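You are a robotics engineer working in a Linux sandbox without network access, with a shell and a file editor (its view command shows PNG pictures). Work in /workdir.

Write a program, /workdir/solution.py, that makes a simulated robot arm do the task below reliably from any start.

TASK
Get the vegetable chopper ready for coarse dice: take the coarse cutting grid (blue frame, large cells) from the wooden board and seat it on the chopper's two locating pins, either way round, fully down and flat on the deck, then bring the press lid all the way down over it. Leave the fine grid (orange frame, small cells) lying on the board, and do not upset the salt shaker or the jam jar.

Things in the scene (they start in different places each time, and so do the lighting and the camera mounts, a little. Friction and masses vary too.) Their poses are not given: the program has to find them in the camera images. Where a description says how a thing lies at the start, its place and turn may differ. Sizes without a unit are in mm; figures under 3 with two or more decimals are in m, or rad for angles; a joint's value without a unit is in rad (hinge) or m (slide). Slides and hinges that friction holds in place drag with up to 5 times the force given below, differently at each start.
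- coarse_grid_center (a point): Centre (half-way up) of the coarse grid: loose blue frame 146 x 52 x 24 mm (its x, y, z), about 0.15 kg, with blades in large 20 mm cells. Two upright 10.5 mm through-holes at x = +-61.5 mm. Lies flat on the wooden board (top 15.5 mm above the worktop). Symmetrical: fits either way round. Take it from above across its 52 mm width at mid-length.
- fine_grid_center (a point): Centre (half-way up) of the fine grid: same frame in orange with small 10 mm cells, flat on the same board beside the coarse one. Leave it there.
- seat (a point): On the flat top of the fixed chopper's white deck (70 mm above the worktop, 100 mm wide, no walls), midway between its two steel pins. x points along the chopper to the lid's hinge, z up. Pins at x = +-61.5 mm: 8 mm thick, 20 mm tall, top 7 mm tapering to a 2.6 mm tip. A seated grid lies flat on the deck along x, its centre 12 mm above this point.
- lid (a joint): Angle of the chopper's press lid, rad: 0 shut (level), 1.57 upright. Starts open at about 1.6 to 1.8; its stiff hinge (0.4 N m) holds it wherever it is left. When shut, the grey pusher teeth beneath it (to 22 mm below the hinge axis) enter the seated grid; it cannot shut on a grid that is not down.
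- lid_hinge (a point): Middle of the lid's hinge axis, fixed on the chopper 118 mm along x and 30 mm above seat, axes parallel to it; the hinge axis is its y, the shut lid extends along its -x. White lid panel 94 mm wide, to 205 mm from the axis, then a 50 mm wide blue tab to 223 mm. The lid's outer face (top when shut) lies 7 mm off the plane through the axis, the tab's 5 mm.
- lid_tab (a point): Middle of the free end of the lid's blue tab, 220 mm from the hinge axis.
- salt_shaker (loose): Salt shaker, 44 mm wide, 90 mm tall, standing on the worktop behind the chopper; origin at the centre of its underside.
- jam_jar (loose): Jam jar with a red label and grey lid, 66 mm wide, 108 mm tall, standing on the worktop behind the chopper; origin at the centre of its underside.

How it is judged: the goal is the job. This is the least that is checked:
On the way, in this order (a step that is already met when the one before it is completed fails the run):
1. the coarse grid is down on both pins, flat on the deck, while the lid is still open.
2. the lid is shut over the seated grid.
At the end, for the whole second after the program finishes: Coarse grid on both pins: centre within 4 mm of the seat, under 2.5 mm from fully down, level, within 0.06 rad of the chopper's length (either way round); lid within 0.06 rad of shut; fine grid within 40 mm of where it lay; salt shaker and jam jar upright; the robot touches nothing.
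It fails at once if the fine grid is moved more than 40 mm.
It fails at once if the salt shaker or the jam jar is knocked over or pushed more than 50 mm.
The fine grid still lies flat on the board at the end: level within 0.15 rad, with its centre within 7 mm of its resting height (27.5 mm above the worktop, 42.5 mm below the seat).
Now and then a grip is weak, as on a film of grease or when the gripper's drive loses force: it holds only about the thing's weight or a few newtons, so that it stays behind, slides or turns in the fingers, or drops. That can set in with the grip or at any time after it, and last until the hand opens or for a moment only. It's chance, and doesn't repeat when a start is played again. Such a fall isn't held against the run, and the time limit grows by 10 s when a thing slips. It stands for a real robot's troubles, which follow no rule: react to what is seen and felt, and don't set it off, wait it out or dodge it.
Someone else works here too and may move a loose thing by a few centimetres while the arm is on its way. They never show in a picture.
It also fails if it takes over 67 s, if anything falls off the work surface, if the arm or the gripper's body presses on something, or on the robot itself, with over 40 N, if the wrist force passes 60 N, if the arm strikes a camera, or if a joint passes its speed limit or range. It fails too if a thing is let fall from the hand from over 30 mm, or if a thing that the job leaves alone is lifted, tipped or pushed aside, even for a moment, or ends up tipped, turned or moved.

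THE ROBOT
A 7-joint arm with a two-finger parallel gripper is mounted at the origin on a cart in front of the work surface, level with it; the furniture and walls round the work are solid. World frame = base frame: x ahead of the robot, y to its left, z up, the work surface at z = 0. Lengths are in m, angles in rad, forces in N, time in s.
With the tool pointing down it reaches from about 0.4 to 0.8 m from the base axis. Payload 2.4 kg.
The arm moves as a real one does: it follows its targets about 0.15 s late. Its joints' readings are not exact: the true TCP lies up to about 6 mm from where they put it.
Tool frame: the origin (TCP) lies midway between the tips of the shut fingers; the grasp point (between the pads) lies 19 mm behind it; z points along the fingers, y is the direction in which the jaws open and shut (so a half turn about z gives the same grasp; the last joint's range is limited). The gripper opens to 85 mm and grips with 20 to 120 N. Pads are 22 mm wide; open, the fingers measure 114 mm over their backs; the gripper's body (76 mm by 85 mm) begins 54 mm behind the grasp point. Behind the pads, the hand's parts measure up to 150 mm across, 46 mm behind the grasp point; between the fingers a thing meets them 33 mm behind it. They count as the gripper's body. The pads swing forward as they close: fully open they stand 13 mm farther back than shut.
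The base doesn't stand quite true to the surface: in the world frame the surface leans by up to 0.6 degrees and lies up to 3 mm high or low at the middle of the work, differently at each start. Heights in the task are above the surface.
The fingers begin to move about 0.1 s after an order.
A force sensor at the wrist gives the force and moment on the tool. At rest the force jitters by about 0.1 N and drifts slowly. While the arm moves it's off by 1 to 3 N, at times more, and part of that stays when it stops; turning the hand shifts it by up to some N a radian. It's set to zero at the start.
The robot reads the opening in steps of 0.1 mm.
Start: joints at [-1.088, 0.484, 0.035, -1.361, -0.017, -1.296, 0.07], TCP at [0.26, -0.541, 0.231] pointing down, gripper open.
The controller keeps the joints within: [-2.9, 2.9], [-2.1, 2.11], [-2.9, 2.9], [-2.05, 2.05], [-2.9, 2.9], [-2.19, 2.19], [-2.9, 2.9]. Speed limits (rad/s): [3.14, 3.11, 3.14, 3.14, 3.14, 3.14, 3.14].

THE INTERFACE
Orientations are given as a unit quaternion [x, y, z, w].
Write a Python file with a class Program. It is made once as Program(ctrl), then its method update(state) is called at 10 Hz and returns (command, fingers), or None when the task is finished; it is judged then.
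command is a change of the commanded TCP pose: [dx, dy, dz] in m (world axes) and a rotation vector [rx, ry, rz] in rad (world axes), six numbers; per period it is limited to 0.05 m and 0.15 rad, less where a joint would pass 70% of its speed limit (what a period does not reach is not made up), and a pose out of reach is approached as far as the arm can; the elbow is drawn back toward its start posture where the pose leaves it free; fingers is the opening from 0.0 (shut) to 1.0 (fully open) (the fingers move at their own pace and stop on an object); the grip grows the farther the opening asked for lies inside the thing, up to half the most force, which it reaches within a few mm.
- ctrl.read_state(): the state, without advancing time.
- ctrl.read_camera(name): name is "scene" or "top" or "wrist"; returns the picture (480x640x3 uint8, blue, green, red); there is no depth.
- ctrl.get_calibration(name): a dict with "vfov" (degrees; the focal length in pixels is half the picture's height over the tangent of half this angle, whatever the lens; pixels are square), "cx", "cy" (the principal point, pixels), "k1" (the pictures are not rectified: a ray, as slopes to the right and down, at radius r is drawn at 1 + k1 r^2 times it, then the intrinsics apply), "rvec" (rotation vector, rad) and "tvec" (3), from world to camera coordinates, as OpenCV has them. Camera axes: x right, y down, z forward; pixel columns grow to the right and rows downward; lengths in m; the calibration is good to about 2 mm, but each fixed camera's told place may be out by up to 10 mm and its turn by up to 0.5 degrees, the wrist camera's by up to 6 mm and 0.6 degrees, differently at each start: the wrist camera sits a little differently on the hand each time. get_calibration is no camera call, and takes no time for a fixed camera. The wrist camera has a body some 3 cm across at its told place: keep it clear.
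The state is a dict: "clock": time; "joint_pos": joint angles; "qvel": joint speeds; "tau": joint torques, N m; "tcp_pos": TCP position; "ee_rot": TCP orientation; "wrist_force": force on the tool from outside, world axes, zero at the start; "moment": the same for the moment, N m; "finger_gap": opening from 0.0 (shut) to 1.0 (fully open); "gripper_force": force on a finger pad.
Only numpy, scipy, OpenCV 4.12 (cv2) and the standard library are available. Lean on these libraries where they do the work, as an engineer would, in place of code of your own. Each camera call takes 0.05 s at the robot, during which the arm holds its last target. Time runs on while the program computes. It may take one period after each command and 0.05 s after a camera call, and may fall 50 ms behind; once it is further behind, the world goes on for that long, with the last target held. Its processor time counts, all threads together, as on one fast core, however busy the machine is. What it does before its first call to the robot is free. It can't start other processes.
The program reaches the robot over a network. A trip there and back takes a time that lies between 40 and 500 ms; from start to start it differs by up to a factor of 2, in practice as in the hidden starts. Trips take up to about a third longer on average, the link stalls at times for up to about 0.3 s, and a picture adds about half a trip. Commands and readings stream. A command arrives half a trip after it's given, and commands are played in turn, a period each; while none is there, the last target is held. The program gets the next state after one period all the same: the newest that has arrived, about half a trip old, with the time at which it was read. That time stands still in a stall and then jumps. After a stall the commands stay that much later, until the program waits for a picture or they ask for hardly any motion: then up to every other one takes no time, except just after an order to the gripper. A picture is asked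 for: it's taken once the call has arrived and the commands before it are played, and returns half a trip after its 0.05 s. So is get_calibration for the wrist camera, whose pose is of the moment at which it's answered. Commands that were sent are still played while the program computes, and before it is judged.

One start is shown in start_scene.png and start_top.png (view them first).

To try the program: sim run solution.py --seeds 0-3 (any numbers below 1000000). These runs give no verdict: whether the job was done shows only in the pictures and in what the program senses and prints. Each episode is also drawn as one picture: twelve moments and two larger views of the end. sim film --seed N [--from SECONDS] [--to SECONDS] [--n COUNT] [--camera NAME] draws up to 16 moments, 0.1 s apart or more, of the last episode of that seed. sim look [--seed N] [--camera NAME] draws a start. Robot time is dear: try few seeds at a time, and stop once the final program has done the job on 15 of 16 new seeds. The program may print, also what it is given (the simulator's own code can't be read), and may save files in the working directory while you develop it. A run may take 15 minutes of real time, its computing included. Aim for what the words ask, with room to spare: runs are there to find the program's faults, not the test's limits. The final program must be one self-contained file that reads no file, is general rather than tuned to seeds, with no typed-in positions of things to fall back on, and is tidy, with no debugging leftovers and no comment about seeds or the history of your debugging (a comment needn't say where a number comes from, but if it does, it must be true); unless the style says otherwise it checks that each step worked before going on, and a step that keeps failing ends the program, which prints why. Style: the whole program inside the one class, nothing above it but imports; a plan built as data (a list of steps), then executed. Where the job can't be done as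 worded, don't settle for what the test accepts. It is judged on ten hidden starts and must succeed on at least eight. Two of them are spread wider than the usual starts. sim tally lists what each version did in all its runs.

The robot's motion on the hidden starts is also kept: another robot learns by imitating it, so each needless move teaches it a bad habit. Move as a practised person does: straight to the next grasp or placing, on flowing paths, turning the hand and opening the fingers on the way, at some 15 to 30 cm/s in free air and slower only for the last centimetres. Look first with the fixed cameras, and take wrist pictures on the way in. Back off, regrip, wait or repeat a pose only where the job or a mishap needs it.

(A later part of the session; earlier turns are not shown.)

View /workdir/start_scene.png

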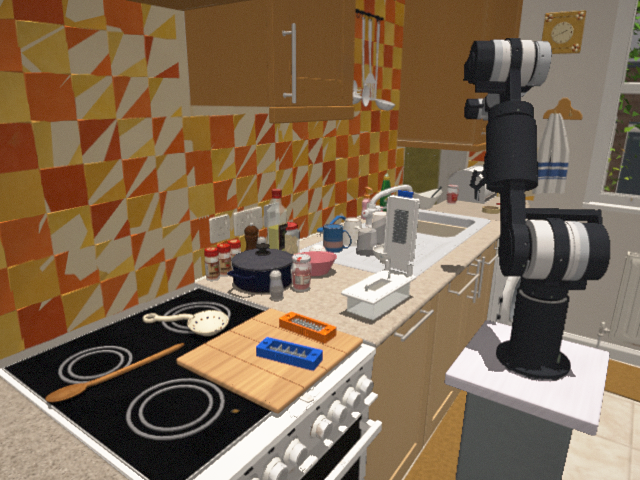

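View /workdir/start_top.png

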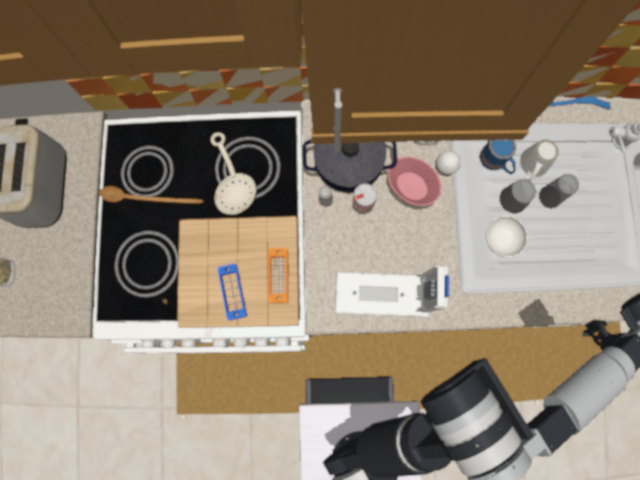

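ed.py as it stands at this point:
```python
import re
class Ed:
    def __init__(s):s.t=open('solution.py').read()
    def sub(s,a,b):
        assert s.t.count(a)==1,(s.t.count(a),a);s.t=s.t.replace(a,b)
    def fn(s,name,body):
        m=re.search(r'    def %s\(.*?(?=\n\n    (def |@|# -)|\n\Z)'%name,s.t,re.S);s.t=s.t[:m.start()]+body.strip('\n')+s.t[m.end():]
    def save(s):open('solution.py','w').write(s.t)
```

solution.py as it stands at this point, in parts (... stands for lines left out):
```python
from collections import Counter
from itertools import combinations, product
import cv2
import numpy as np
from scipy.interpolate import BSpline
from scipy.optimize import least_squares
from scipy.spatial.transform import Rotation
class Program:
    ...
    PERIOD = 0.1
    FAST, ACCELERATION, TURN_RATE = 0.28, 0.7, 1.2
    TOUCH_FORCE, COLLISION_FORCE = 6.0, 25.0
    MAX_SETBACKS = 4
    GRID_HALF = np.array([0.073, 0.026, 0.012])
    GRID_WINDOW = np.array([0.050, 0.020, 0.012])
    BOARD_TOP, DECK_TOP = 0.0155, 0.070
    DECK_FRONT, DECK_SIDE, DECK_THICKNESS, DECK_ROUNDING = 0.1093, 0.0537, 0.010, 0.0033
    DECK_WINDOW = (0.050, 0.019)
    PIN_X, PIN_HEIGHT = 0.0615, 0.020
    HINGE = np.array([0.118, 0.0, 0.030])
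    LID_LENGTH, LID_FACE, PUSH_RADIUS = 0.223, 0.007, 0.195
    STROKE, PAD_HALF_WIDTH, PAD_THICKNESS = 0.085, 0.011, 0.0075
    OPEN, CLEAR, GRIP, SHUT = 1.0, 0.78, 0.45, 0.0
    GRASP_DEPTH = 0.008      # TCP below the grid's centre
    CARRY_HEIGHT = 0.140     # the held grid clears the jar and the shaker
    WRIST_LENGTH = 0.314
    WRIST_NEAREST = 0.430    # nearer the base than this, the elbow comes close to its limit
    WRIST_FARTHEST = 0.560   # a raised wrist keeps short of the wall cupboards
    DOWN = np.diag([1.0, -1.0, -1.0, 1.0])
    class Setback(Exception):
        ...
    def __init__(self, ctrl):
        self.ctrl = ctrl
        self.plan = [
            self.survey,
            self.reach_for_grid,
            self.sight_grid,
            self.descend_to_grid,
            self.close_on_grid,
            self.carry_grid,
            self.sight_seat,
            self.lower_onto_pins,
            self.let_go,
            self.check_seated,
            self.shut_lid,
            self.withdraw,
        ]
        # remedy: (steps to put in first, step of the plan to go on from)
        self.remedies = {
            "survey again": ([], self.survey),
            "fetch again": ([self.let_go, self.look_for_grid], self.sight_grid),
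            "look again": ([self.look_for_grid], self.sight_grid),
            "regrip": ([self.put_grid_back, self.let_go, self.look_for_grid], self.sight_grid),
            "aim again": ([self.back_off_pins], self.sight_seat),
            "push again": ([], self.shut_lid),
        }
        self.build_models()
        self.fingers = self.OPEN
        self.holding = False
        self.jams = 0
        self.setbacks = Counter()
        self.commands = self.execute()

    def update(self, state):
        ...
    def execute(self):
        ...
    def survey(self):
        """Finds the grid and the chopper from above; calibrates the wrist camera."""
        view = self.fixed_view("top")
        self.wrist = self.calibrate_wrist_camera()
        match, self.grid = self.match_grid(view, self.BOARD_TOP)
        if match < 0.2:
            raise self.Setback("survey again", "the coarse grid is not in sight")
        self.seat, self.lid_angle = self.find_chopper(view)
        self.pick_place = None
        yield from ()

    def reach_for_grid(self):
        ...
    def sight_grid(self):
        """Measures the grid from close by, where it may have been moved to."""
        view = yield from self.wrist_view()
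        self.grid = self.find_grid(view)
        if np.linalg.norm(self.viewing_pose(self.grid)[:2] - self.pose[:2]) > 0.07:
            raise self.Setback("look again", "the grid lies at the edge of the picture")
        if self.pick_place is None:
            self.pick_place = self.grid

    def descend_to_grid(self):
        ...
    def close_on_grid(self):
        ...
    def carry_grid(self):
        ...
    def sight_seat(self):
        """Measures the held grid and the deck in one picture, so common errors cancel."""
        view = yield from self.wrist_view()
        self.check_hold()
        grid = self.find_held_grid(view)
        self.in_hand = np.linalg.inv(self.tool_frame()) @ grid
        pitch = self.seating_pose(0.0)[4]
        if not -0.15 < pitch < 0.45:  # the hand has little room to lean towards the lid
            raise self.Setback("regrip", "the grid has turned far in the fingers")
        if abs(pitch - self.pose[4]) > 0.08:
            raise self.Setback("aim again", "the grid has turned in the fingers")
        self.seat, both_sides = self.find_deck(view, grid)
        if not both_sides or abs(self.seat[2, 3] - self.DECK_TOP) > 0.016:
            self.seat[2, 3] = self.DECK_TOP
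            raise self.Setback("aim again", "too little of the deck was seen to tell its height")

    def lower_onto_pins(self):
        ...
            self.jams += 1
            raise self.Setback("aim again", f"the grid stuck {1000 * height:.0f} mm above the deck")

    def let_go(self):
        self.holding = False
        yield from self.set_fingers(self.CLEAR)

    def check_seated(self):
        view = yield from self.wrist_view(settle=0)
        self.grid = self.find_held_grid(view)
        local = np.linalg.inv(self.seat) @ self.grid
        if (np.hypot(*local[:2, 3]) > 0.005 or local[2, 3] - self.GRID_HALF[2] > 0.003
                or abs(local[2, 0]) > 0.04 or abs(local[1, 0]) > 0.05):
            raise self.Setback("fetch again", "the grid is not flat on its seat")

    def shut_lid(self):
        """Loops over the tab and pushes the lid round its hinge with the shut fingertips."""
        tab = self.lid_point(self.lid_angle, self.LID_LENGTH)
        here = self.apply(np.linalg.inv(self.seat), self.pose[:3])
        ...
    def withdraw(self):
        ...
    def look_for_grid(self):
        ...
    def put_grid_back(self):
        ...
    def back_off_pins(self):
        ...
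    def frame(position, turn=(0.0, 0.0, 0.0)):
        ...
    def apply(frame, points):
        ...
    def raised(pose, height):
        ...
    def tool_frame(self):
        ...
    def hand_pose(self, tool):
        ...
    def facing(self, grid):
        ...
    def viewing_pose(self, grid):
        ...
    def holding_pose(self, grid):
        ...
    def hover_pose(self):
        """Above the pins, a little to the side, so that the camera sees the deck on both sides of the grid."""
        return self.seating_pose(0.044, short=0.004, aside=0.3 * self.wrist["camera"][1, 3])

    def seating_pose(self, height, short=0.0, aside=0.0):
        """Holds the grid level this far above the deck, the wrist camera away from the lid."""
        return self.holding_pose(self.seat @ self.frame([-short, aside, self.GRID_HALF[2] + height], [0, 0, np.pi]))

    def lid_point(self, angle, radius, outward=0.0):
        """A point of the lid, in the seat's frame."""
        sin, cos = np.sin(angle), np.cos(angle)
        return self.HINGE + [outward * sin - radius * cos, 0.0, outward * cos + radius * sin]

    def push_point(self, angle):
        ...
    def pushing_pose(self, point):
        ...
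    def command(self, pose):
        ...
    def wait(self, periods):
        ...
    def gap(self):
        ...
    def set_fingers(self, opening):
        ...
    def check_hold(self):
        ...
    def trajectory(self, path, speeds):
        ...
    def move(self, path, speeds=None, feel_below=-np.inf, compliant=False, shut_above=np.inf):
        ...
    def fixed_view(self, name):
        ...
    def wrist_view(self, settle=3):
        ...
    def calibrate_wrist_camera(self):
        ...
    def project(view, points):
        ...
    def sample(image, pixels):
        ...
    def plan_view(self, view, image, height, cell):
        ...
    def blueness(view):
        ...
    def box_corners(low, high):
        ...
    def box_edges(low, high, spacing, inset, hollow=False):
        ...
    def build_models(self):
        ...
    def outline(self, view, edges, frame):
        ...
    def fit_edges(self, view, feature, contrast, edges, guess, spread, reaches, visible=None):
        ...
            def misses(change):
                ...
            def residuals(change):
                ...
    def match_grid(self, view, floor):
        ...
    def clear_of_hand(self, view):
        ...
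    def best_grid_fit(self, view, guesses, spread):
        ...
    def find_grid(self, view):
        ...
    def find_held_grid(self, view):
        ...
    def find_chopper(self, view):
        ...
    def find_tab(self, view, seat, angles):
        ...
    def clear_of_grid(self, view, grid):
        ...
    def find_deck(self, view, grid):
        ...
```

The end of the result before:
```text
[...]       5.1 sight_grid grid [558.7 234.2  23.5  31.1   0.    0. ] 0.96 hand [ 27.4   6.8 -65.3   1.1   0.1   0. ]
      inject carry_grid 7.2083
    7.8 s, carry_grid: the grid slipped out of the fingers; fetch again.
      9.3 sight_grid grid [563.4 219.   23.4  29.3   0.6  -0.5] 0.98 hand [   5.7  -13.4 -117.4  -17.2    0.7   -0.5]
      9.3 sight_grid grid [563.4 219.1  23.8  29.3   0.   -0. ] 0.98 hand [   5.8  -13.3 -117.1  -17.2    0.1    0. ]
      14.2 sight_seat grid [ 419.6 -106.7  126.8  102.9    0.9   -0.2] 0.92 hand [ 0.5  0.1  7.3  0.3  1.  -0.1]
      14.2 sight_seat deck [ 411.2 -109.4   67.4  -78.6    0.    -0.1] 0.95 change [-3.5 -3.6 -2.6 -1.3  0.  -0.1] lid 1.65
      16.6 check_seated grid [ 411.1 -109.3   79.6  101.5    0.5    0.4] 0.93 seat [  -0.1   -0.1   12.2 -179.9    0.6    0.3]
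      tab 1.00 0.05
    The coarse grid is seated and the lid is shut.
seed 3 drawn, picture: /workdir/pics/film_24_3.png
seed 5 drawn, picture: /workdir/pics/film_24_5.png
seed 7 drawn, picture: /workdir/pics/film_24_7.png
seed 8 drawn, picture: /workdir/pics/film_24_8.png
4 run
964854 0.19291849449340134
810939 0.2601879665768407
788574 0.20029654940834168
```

```bash
cd /workdir; cat > e5.py <<'E'
from ed import Ed
e=Ed()
e.sub('''            "push again":''','''            "go on to the lid": ([], self.shut_lid),
            "push again":''')
e.sub('''        self.grid = self.find_grid(view)
''','''        self.grid = self.find_grid(view)
        if self.seat_sighted and self.is_seated(self.grid):
            raise self.Setback("go on to the lid", "the grid has dropped onto its seat")
''')
e.sub('''to tell its height")
''','''to tell its height")
        self.seat_sighted = True
''')
e.fn("check_seated",'''
    def check_seated(self):
        view = yield from self.wrist_view(settle=0)
        self.grid = self.find_held_grid(view)
        if not self.is_seated(self.grid):
            raise self.Setback("look again", "the grid is not flat on its seat")
''')
e.sub('''    def lid_point(''','''    def is_seated(self, grid):
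        local = np.linalg.inv(self.seat) @ grid
        return (np.hypot(*local[:2, 3]) < 0.005 and abs(local[2, 3] - self.GRID_HALF[2]) < 0.003
                and abs(local[2, 0]) < 0.04 and abs(local[1, 0]) < 0.05)

    def lid_point(''')
e.sub('''        self.pick_place = None
        yield from ()''','''        yield from ()''')
e.sub('''        self.fingers = self.OPEN
        self.holding = False
''','''        self.state = self.pose = self.wrist = None
        self.grid = self.seat = self.lid_angle = None
        self.pick_place = self.in_hand = self.last_felt = None
        self.fingers = self.OPEN
        self.holding = self.seat_sighted = False
''')
e.save()
E
python3 e5.py; cat >> inj.py <<'E'
    def move(s,path,speeds=None,**kw):
        k=int(abs(s.cal['top']['tvec'][0])*1e7)
        if CASES[k][0]=='lid' and s.cur()=='shut_lid' and not s.done:
            s.done=1;print('  inject short push');path,speeds=path[:-6],speeds[:-6]
        return (yield from super().move(path,speeds,**kw))
E
(cat solution.py hook.py inj.py; echo "CASES={573103:('lower_onto_pins',4,3,53.5),964854:('lid',1,0,0)}") > dev.py; sim run dev.py --seeds 2,7; sed -n 1,345p solution.py
```

```text
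seed 2: ran (26.86 s, 0.78 s of it while the program computed)
  peaks (forces smoothed over 0.04 s; joint_speed as a share of its limit): {'wrist_N': 16.08, 'joint_speed': 0.34}; upsets: ['coarse_grid was moved 19 mm at 4.6 s']
  printed:
      0.0 survey other [-5.3  1.8 -0.6  0.5 -0.  -0. ] 0.67 
    id 964854
      5.6 sight_grid grid [478.9 377.6  25.5  17.2  -0.1  -0.3] 0.97 hand [ 15.9 -19.7 -63.4  -2.8   0.   -0.3]
      5.6 sight_grid grid [478.8 377.6  25.4  17.2  -0.   -0. ] 0.98 hand [ 15.9 -19.7 -63.6  -2.8   0.1   0. ]
    8.0 s, carry_grid: the grid slipped out of the fingers; fetch again.
      9.3 sight_grid grid [479.  375.8  25.5  17.4   0.1  -0.1] 0.99 hand [ 13.2  -0.8 -87.4  -1.4   0.2  -0.1]
      9.3 sight_grid grid [479.  375.8  25.6  17.4   0.   -0. ] 0.99 hand [ 13.2  -0.8 -87.3  -1.4   0.    0. ]
      14.2 sight_seat grid [582.7 -91.8 126.6  74.7   0.2  -0. ] 0.84 hand [0.5 0.1 7.4 0.3 0.3 0. ]
      14.2 sight_seat deck [ 566.9  -99.9   65.3 -106.5    0.    -0. ] 1.00 change [ 7.1 -9.  -4.7 -0.8  0.  -0. ] lid 1.75
      16.7 check_seated grid [566.7 -99.7  77.4  73.4   0.2   0.1] 0.90 seat [ -0.1  -0.2  12.1 179.9   0.2   0.1]
      inject short push
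      tab 1.00 0.54
    21.9 s, withdraw: the lid is not shut; push again.
      tab 1.00 0.07
    The coarse grid is seated and the lid is shut.
seed 7: ran (19.55 s, 0.94 s of it while the program computed)
  peaks (forces smoothed over 0.04 s; joint_speed as a share of its limit): {'wrist_N': 42.91, 'joint_speed': 0.19}
  printed:
      0.0 survey other [-1.1 -0.8 -2.9  0.1 -0.  -0. ] 0.62 
    id 573103
      5.0 sight_grid grid [536.8 242.5  26.1 128.5   0.8   0.4] 0.98 hand [ 10.4   5.5 -62.6  -1.5   0.8   0.4]
      5.0 sight_grid grid [536.9 242.6  26.7 128.4   0.    0. ] 0.96 hand [ 10.5   5.5 -61.9  -1.6  -0.    0. ]
      9.2 sight_seat grid [ 488.5 -121.1  126.2   84.7    0.7    0.1] 0.92 hand [0.8 0.1 8.  0.3 0.8 0. ]
      9.2 sight_seat deck [ 476.2 -127.6   66.6  -95.7    0.1    0. ] 0.99 change [ 2.7 -6.6 -3.4 -0.1  0.1  0. ] lid 1.73
      inject lower_onto_pins 9.6833
    10.3 s, lower_onto_pins: the grid slipped out of the fingers; fetch again.
      11.3 sight_grid grid [ 467.5 -146.2   59.    83.2   -3.5   -3.9] 0.39 hand [-19.2  11.7 -27.6  -0.8  -3.5  -3.9]
      11.3 sight_grid grid [ 476.  -128.6   78.6   84.4    0.5    0.6] 0.92 hand [-0.8  5.1 -8.1  0.4  0.5  0.6]
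      11.3 sight_grid grid [ 476.1 -128.5   79.1   84.4    0.     0. ] 0.92 hand [-0.8  5.  -7.6  0.3  0.1 -0. ]
    11.3 s, sight_grid: the grid has dropped onto its seat; go on to the lid.
      tab 1.00 0.08
    The coarse grid is seated and the lid is shut.
seed 2 drawn, picture: /workdir/pics/film_26_2.png
seed 7 drawn, picture: /workdir/pics/film_26_7.png
2 run
from collections import Counter
from itertools import combinations, product

import cv2
import numpy as np
from scipy.interpolate import BSpline
from scipy.optimize import least_squares
from scipy.spatial.transform import Rotation


class Program:
    """Seats the coarse grid on the chopper's pins, then shuts the lid.

    Frames are 4x4 matrices. A hand pose is [x, y, z, yaw, pitch, roll], with no
    pitch or roll when the fingers point down. Steps are generators that yield
    one command a period and raise Setback when their check fails.
    """

    PERIOD = 0.1
    FAST, ACCELERATION, TURN_RATE = 0.28, 0.7, 1.2
    TOUCH_FORCE, COLLISION_FORCE = 6.0, 25.0
    MAX_SETBACKS = 4

    GRID_HALF = np.array([0.073, 0.026, 0.012])
    GRID_WINDOW = np.array([0.050, 0.020, 0.012])
    BOARD_TOP, DECK_TOP = 0.0155, 0.070
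    DECK_FRONT, DECK_SIDE, DECK_THICKNESS, DECK_ROUNDING = 0.1093, 0.0537, 0.010, 0.0033
    DECK_WINDOW = (0.050, 0.019)
    PIN_X, PIN_HEIGHT = 0.0615, 0.020
    HINGE = np.array([0.118, 0.0, 0.030])
    LID_LENGTH, LID_FACE, PUSH_RADIUS = 0.223, 0.007, 0.195

    STROKE, PAD_HALF_WIDTH, PAD_THICKNESS = 0.085, 0.011, 0.0075
    OPEN, CLEAR, GRIP, SHUT = 1.0, 0.78, 0.45, 0.0
    GRASP_DEPTH = 0.008      # TCP below the grid's centre
    CARRY_HEIGHT = 0.140     # the held grid clears the jar and the shaker
    WRIST_LENGTH = 0.314
    WRIST_NEAREST = 0.430    # nearer the base than this, the elbow comes close to its limit
    WRIST_FARTHEST = 0.560   # a raised wrist keeps short of the wall cupboards
    DOWN = np.diag([1.0, -1.0, -1.0, 1.0])

    class Setback(Exception):
        """Raised with the name of a remedy and the reason for it."""

    # ---------------------------------------------------------------- plan

    def __init__(self, ctrl):
        self.ctrl = ctrl
        self.plan = [
            self.survey,
            self.reach_for_grid,
            self.sight_grid,
            self.descend_to_grid,
            self.close_on_grid,
            self.carry_grid,
            self.sight_seat,
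            self.lower_onto_pins,
            self.let_go,
            self.check_seated,
            self.shut_lid,
            self.withdraw,
        ]
        # remedy: (steps to put in first, step of the plan to go on from)
        self.remedies = {
            "survey again": ([], self.survey),
            "fetch again": ([self.let_go, self.look_for_grid], self.sight_grid),
            "look again": ([self.look_for_grid], self.sight_grid),
            "regrip": ([self.put_grid_back, self.let_go, self.look_for_grid], self.sight_grid),
            "aim again": ([self.back_off_pins], self.sight_seat),
            "go on to the lid": ([], self.shut_lid),
            "push again": ([], self.shut_lid),
        }
        self.build_models()
        self.state = self.pose = self.wrist = None
        self.grid = self.seat = self.lid_angle = None
        self.pick_place = self.in_hand = self.last_felt = None
        self.fingers = self.OPEN
        self.holding = self.seat_sighted = False
        self.jams = 0
        self.setbacks = Counter()
        self.commands = self.execute()

    def update(self, state):
        self.state = state
        return next(self.commands, None)

    def execute(self):
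        self.pose = self.hand_pose(self.tool_frame())
        steps = list(self.plan)
        while steps:
            step = steps.pop(0)
            try:
                yield from step()
            except self.Setback as setback:
                remedy, reason = setback.args
                self.setbacks[remedy] += 1
                if self.setbacks[remedy] > self.MAX_SETBACKS:
                    print(f"Giving up at {step.__name__}: {reason}.")
                    return
                print(f"{self.state['clock']:.1f} s, {step.__name__}: {reason}; {remedy}.")
                first, resume = self.remedies[remedy]
                steps = first + self.plan[self.plan.index(resume):]
        print("The coarse grid is seated and the lid is shut.")

    # --------------------------------------------------------------- steps

    def survey(self):
        """Finds the grid and the chopper from above; calibrates the wrist camera."""
        view = self.fixed_view("top")
        self.wrist = self.calibrate_wrist_camera()
        match, self.grid = self.match_grid(view, self.BOARD_TOP)
        if match < 0.2:
            raise self.Setback("survey again", "the coarse grid is not in sight")
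        self.seat, self.lid_angle = self.find_chopper(view)
        yield from ()

    def reach_for_grid(self):
        """Swings over the open lid to just above the grid."""
        goal = self.viewing_pose(self.grid)
        tab = self.apply(self.seat, self.lid_point(self.lid_angle, self.LID_LENGTH))
        path = []
        for side in (-0.14, 0.18):
            share = np.clip((tab[1] + side - self.pose[1]) / (goal[1] - self.pose[1]), 0.05, 0.85)
            via = self.pose + share * (goal - self.pose)
            via[:2] *= max(1.0, 0.44 / np.hypot(*via[:2]))
            via[2] = tab[2] + 0.045
            path.append(via)
        if (yield from self.move(path + [self.raised(goal, 0.09), goal])):
            raise self.Setback("look again", "the hand met something on its way to the grid")

    def sight_grid(self):
        """Measures the grid from close by, where it may have been moved to."""
        view = yield from self.wrist_view()
        self.grid = self.find_grid(view)
        if self.seat_sighted and self.is_seated(self.grid):
            raise self.Setback("go on to the lid", "the grid has dropped onto its seat")
        if np.linalg.norm(self.viewing_pose(self.grid)[:2] - self.pose[:2]) > 0.07:
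            raise self.Setback("look again", "the grid lies at the edge of the picture")
        if self.pick_place is None:
            self.pick_place = self.grid

    def descend_to_grid(self):
        self.in_hand = self.DOWN @ self.frame([0, 0, self.GRASP_DEPTH])
        goal = self.holding_pose(self.facing(self.grid))
        up = np.r_[self.grid[:3, 2], 0, 0, 0]
        self.fingers = self.CLEAR
        path = [goal + height * up for height in (max(self.pose[2] - goal[2] - 0.02, 0.04), 0.035, 0.02, 0.0)]
        if (yield from self.move(path, [0.2, 0.12, 0.06, 0.05], feel_below=np.inf)):
            raise self.Setback("fetch again", "the hand met something on its way down")
        yield from self.wait(1)

    def close_on_grid(self):
        yield from self.set_fingers(self.GRIP)
        if abs(self.gap() - 2 * self.GRID_HALF[1]) > 0.005:
            raise self.Setback("fetch again", "the fingers did not close on the grid's width")
        self.holding = True
        self.last_felt = self.state["tcp_pos"]

    def carry_grid(self):
        goal = self.hover_pose()
        height = max(self.CARRY_HEIGHT, self.pose[2] + 0.06)
        path = [self.raised(self.pose, 0.55 * (height - self.pose[2]))]
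        for share in (0.06, 0.45, 0.92):
            via = self.pose + share * (goal - self.pose)
            via[2] = height
            path.append(via)
        if (yield from self.move(path + [goal])):
            raise self.Setback("aim again", "the grid met something on its way to the chopper")

    def sight_seat(self):
        """Measures the held grid and the deck in one picture, so common errors cancel."""
        view = yield from self.wrist_view()
        self.check_hold()
        grid = self.find_held_grid(view)
        self.in_hand = np.linalg.inv(self.tool_frame()) @ grid
        pitch = self.seating_pose(0.0)[4]
        if not -0.15 < pitch < 0.45:  # the hand has little room to lean towards the lid
            raise self.Setback("regrip", "the grid has turned far in the fingers")
        if abs(pitch - self.pose[4]) > 0.08:
            raise self.Setback("aim again", "the grid has turned in the fingers")
        self.seat, both_sides = self.find_deck(view, grid)
        if not both_sides or abs(self.seat[2, 3] - self.DECK_TOP) > 0.016:
            self.seat[2, 3] = self.DECK_TOP
            raise self.Setback("aim again", "too little of the deck was seen to tell its height")
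        self.seat_sighted = True

    def lower_onto_pins(self):
        """Goes slowly over the pins' tips and again before the grid touches the deck."""
        heights = [0.034, 0.024, 0.020, 0.014, 0.008, 0.003, 0.001, -0.0012]
        speeds = [0.08, 0.04, 0.018, 0.022, 0.03, 0.015, 0.008, 0.008]
        short = (0.0, 0.003, -0.003)[self.jams % 3]  # the picture is least sure along the chopper
        path = [self.seating_pose(height, short) for height in heights]
        touched = yield from self.move(path, speeds, feel_below=np.inf, compliant=True)
        height = self.pose[2] - self.seating_pose(0.0)[2]
        if touched and height > 0.008:
            self.jams += 1
            raise self.Setback("aim again", f"the grid stuck {1000 * height:.0f} mm above the deck")

    def let_go(self):
        self.holding = False
        yield from self.set_fingers(self.CLEAR)

    def check_seated(self):
        view = yield from self.wrist_view(settle=0)
        self.grid = self.find_held_grid(view)
        if not self.is_seated(self.grid):
            raise self.Setback("look again", "the grid is not flat on its seat")

    def shut_lid(self):
        """Loops over the tab and pushes the lid round its hinge with the shut fingertips."""
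        tab = self.lid_point(self.lid_angle, self.LID_LENGTH)
        here = self.apply(np.linalg.inv(self.seat), self.pose[:3])
        if self.lid_angle > 1.2:
            way_in = [[here[0], 0, height] for height in (0.07, 0.14) if height > here[2]]
            way_in += [tab + offset for offset in ([-0.07, 0, 0.022], [0.034, 0, 0.022], [0.040, 0, -0.026])]
        else:
            start = self.push_point(self.lid_angle)
            way_in = [[here[0], 0, max(here[2], tab[2] + 0.04)], start + [0, 0, 0.05], start + [0, 0, 0.02]]
        angles = [angle for angle in (*np.arange(1.62, 0.25, -0.14), 0.16, 0.08) if angle < self.lid_angle]
        angles += [0.04, 0.02, -0.002]
        speeds = [self.FAST] * (len(way_in) - 2) + [0.2, 0.09]
        speeds += list(np.interp(angles, [0.02, 0.04, 0.16, 0.5, 1.3, 1.6], [0.008, 0.02, 0.1, 0.2, 0.2, 0.09]))
        path = [self.pushing_pose(point) for point in way_in + [self.push_point(angle) for angle in angles]]
        nearly_shut = self.pushing_pose(self.push_point(0.07))[2]
        if not (yield from self.move(path, speeds, feel_below=nearly_shut, shut_above=self.pose[2] + 0.07)):
            yield from self.wait(2)

    def withdraw(self):
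        """Lifts the hand off the lid and checks, by touch and by sight, that the lid is shut."""
        tip = self.apply(np.linalg.inv(self.seat), self.state["tcp_pos"])
        felt_angle = np.arctan2(tip[2] - self.HINGE[2] - self.LID_FACE, self.HINGE[0] + self.PAD_HALF_WIDTH - tip[0])
        yield from self.move([self.raised(self.pose, 0.06)])
        view = yield from self.wrist_view(settle=2)
        blue, angle = self.find_tab(view, self.seat, np.arange(0.0, 0.7, 0.01))
        if blue < 0.3:
            _, angle = self.find_tab(self.fixed_view("scene"), self.seat, np.arange(0.0, 1.9, 0.02))
        if angle > 0.25 or felt_angle > 0.04:
            self.lid_angle = max(angle, felt_angle)
            raise self.Setback("push again", "the lid is not shut")

    def look_for_grid(self):
        """Brings the wrist camera over where the grid was last known to be, keeping short of the lid."""
        goal = self.viewing_pose(self.grid)
        goal[:2] -= self.seat[:2, 0] * max(self.apply(np.linalg.inv(self.seat), goal[:3])[0], 0.0)
        far = np.linalg.norm(goal[:2] - self.pose[:2]) > 0.04
        goal[2] = max(goal[2], self.pose[2], self.CARRY_HEIGHT if far else 0.0)
        yield from self.move([self.raised(self.pose, goal[2] - self.pose[2]), goal])

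    def put_grid_back(self):
        """Lays a badly held grid flat where it was taken from."""
        goal = self.holding_pose(self.facing(self.pick_place))
        path = [self.raised(self.pose, 0.06)] + [self.raised(goal, rise) for rise in (0.16, 0.03, 0.008, 0.0)]
        yield from self.move(path, [0.2, 0.2, 0.08, 0.02, 0.01], feel_below=goal[2] + 0.05)
        self.grid = self.pick_place

    def back_off_pins(self):
        goal = self.hover_pose()
        yield from self.move([self.raised(self.pose, max(goal[2] - self.pose[2], 0.005)), goal], [0.1, 0.1])

    # --------------------------------------------------------------- poses

    @staticmethod
    def frame(position, turn=(0.0, 0.0, 0.0)):
        frame = np.eye(4)
        frame[:3, :3] = cv2.Rodrigues(np.array(turn, float))[0]
        frame[:3, 3] = position
        return frame

    @staticmethod
    def apply(frame, points):
        return np.asarray(points) @ frame[:3, :3].T + frame[:3, 3]

    @staticmethod
    def raised(pose, height):
        return pose + [0, 0, height, 0, 0, 0]

    def tool_frame(self):
        return self.frame(self.state["tcp_pos"], Rotation.from_quat(self.state["ee_rot"]).as_rotvec())

    def hand_pose(self, tool):
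        angles = Rotation.from_matrix((tool @ self.DOWN)[:3, :3]).as_euler("ZYX")
        angles[0] = (angles[0] + np.pi / 2) % (2 * np.pi) - np.pi / 2
        return np.r_[tool[:3, 3], angles]

    def facing(self, grid):
        """The grid's frame, taken the way round that needs the least turning of the hand."""
        heading = np.arctan2(-self.seat[1, 0], -self.seat[0, 0]) - 0.3
        if grid[:2, 0] @ [np.cos(heading), np.sin(heading)] < 0:
            return grid @ self.frame([0, 0, 0], [0, 0, np.pi])
        return grid

    def viewing_pose(self, grid):
        """Upright above the grid, with both of its ends in the wrist picture."""
        pose = self.hand_pose(self.facing(grid) @ self.frame([-0.012, 0, 0]) @ self.DOWN)
        pose[4:] = 0.0
        return self.raised(pose, 0.06)

    def holding_pose(self, grid):
        """The hand pose that puts the held grid at this frame."""
        return self.hand_pose(grid @ np.linalg.inv(self.in_hand))

    def hover_pose(self):
        """Above the pins, a little to the side, so that the camera sees the deck on both sides of the grid."""
        return self.seating_pose(0.044, short=0.004, aside=0.3 * self.wrist["camera"][1, 3])

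    def seating_pose(self, height, short=0.0, aside=0.0):
        """Holds the grid level this far above the deck, the wrist camera away from the lid."""
        return self.holding_pose(self.seat @ self.frame([-short, aside, self.GRID_HALF[2] + height], [0, 0, np.pi]))

    def is_seated(self, grid):
        local = np.linalg.inv(self.seat) @ grid
        return (np.hypot(*local[:2, 3]) < 0.005 and abs(local[2, 3] - self.GRID_HALF[2]) < 0.003
                and abs(local[2, 0]) < 0.04 and abs(local[1, 0]) < 0.05)

    def lid_point(self, angle, radius, outward=0.0):
        """A point of the lid, in the seat's frame."""
        sin, cos = np.sin(angle), np.cos(angle)
        return self.HINGE + [outward * sin - radius * cos, 0.0, outward * cos + radius * sin]

    def push_point(self, angle):
        """Where the TCP is, in the seat's frame, when the fingertips' edge lies on the lid."""
        return self.lid_point(angle, self.PUSH_RADIUS, self.LID_FACE) + [self.PAD_HALF_WIDTH, 0, 0]

    def pushing_pose(self, point):
        """Fingertips at a point of the seat's frame, leaning sideways where the wrist needs room."""
        x, y, _ = self.apply(self.seat, point)
        too_far = max(x - self.WRIST_FARTHEST, 0.0) * np.interp(point[2], [0.05, 0.13], [0, 1])
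        too_near = max(self.WRIST_NEAREST - np.hypot(x, y), 0.0)
        lean = np.arcsin(np.clip((too_near - too_far) / self.WRIST_LENGTH, -0.5, 0.5)) * np.sign(self.seat[1, 0])
        turned = self.frame([0, 0, 0], [0, 0, np.pi])
        return self.hand_pose(self.seat @ self.frame(point, [lean, 0, 0]) @ turned @ self.DOWN)

    # -------------------------------------------------------------- motion

    def command(self, pose):
        turn = Rotation.from_euler("ZYX", pose[3:]) * Rotation.from_euler("ZYX", self.pose[3:]).inv()
        change = np.r_[pose[:3] - self.pose[:3], turn.as_rotvec()]
        self.pose = pose
        return change, self.fingers

    def wait(self, periods):
        for _ in range(periods):
            yield self.command(self.pose)

    def gap(self):
```

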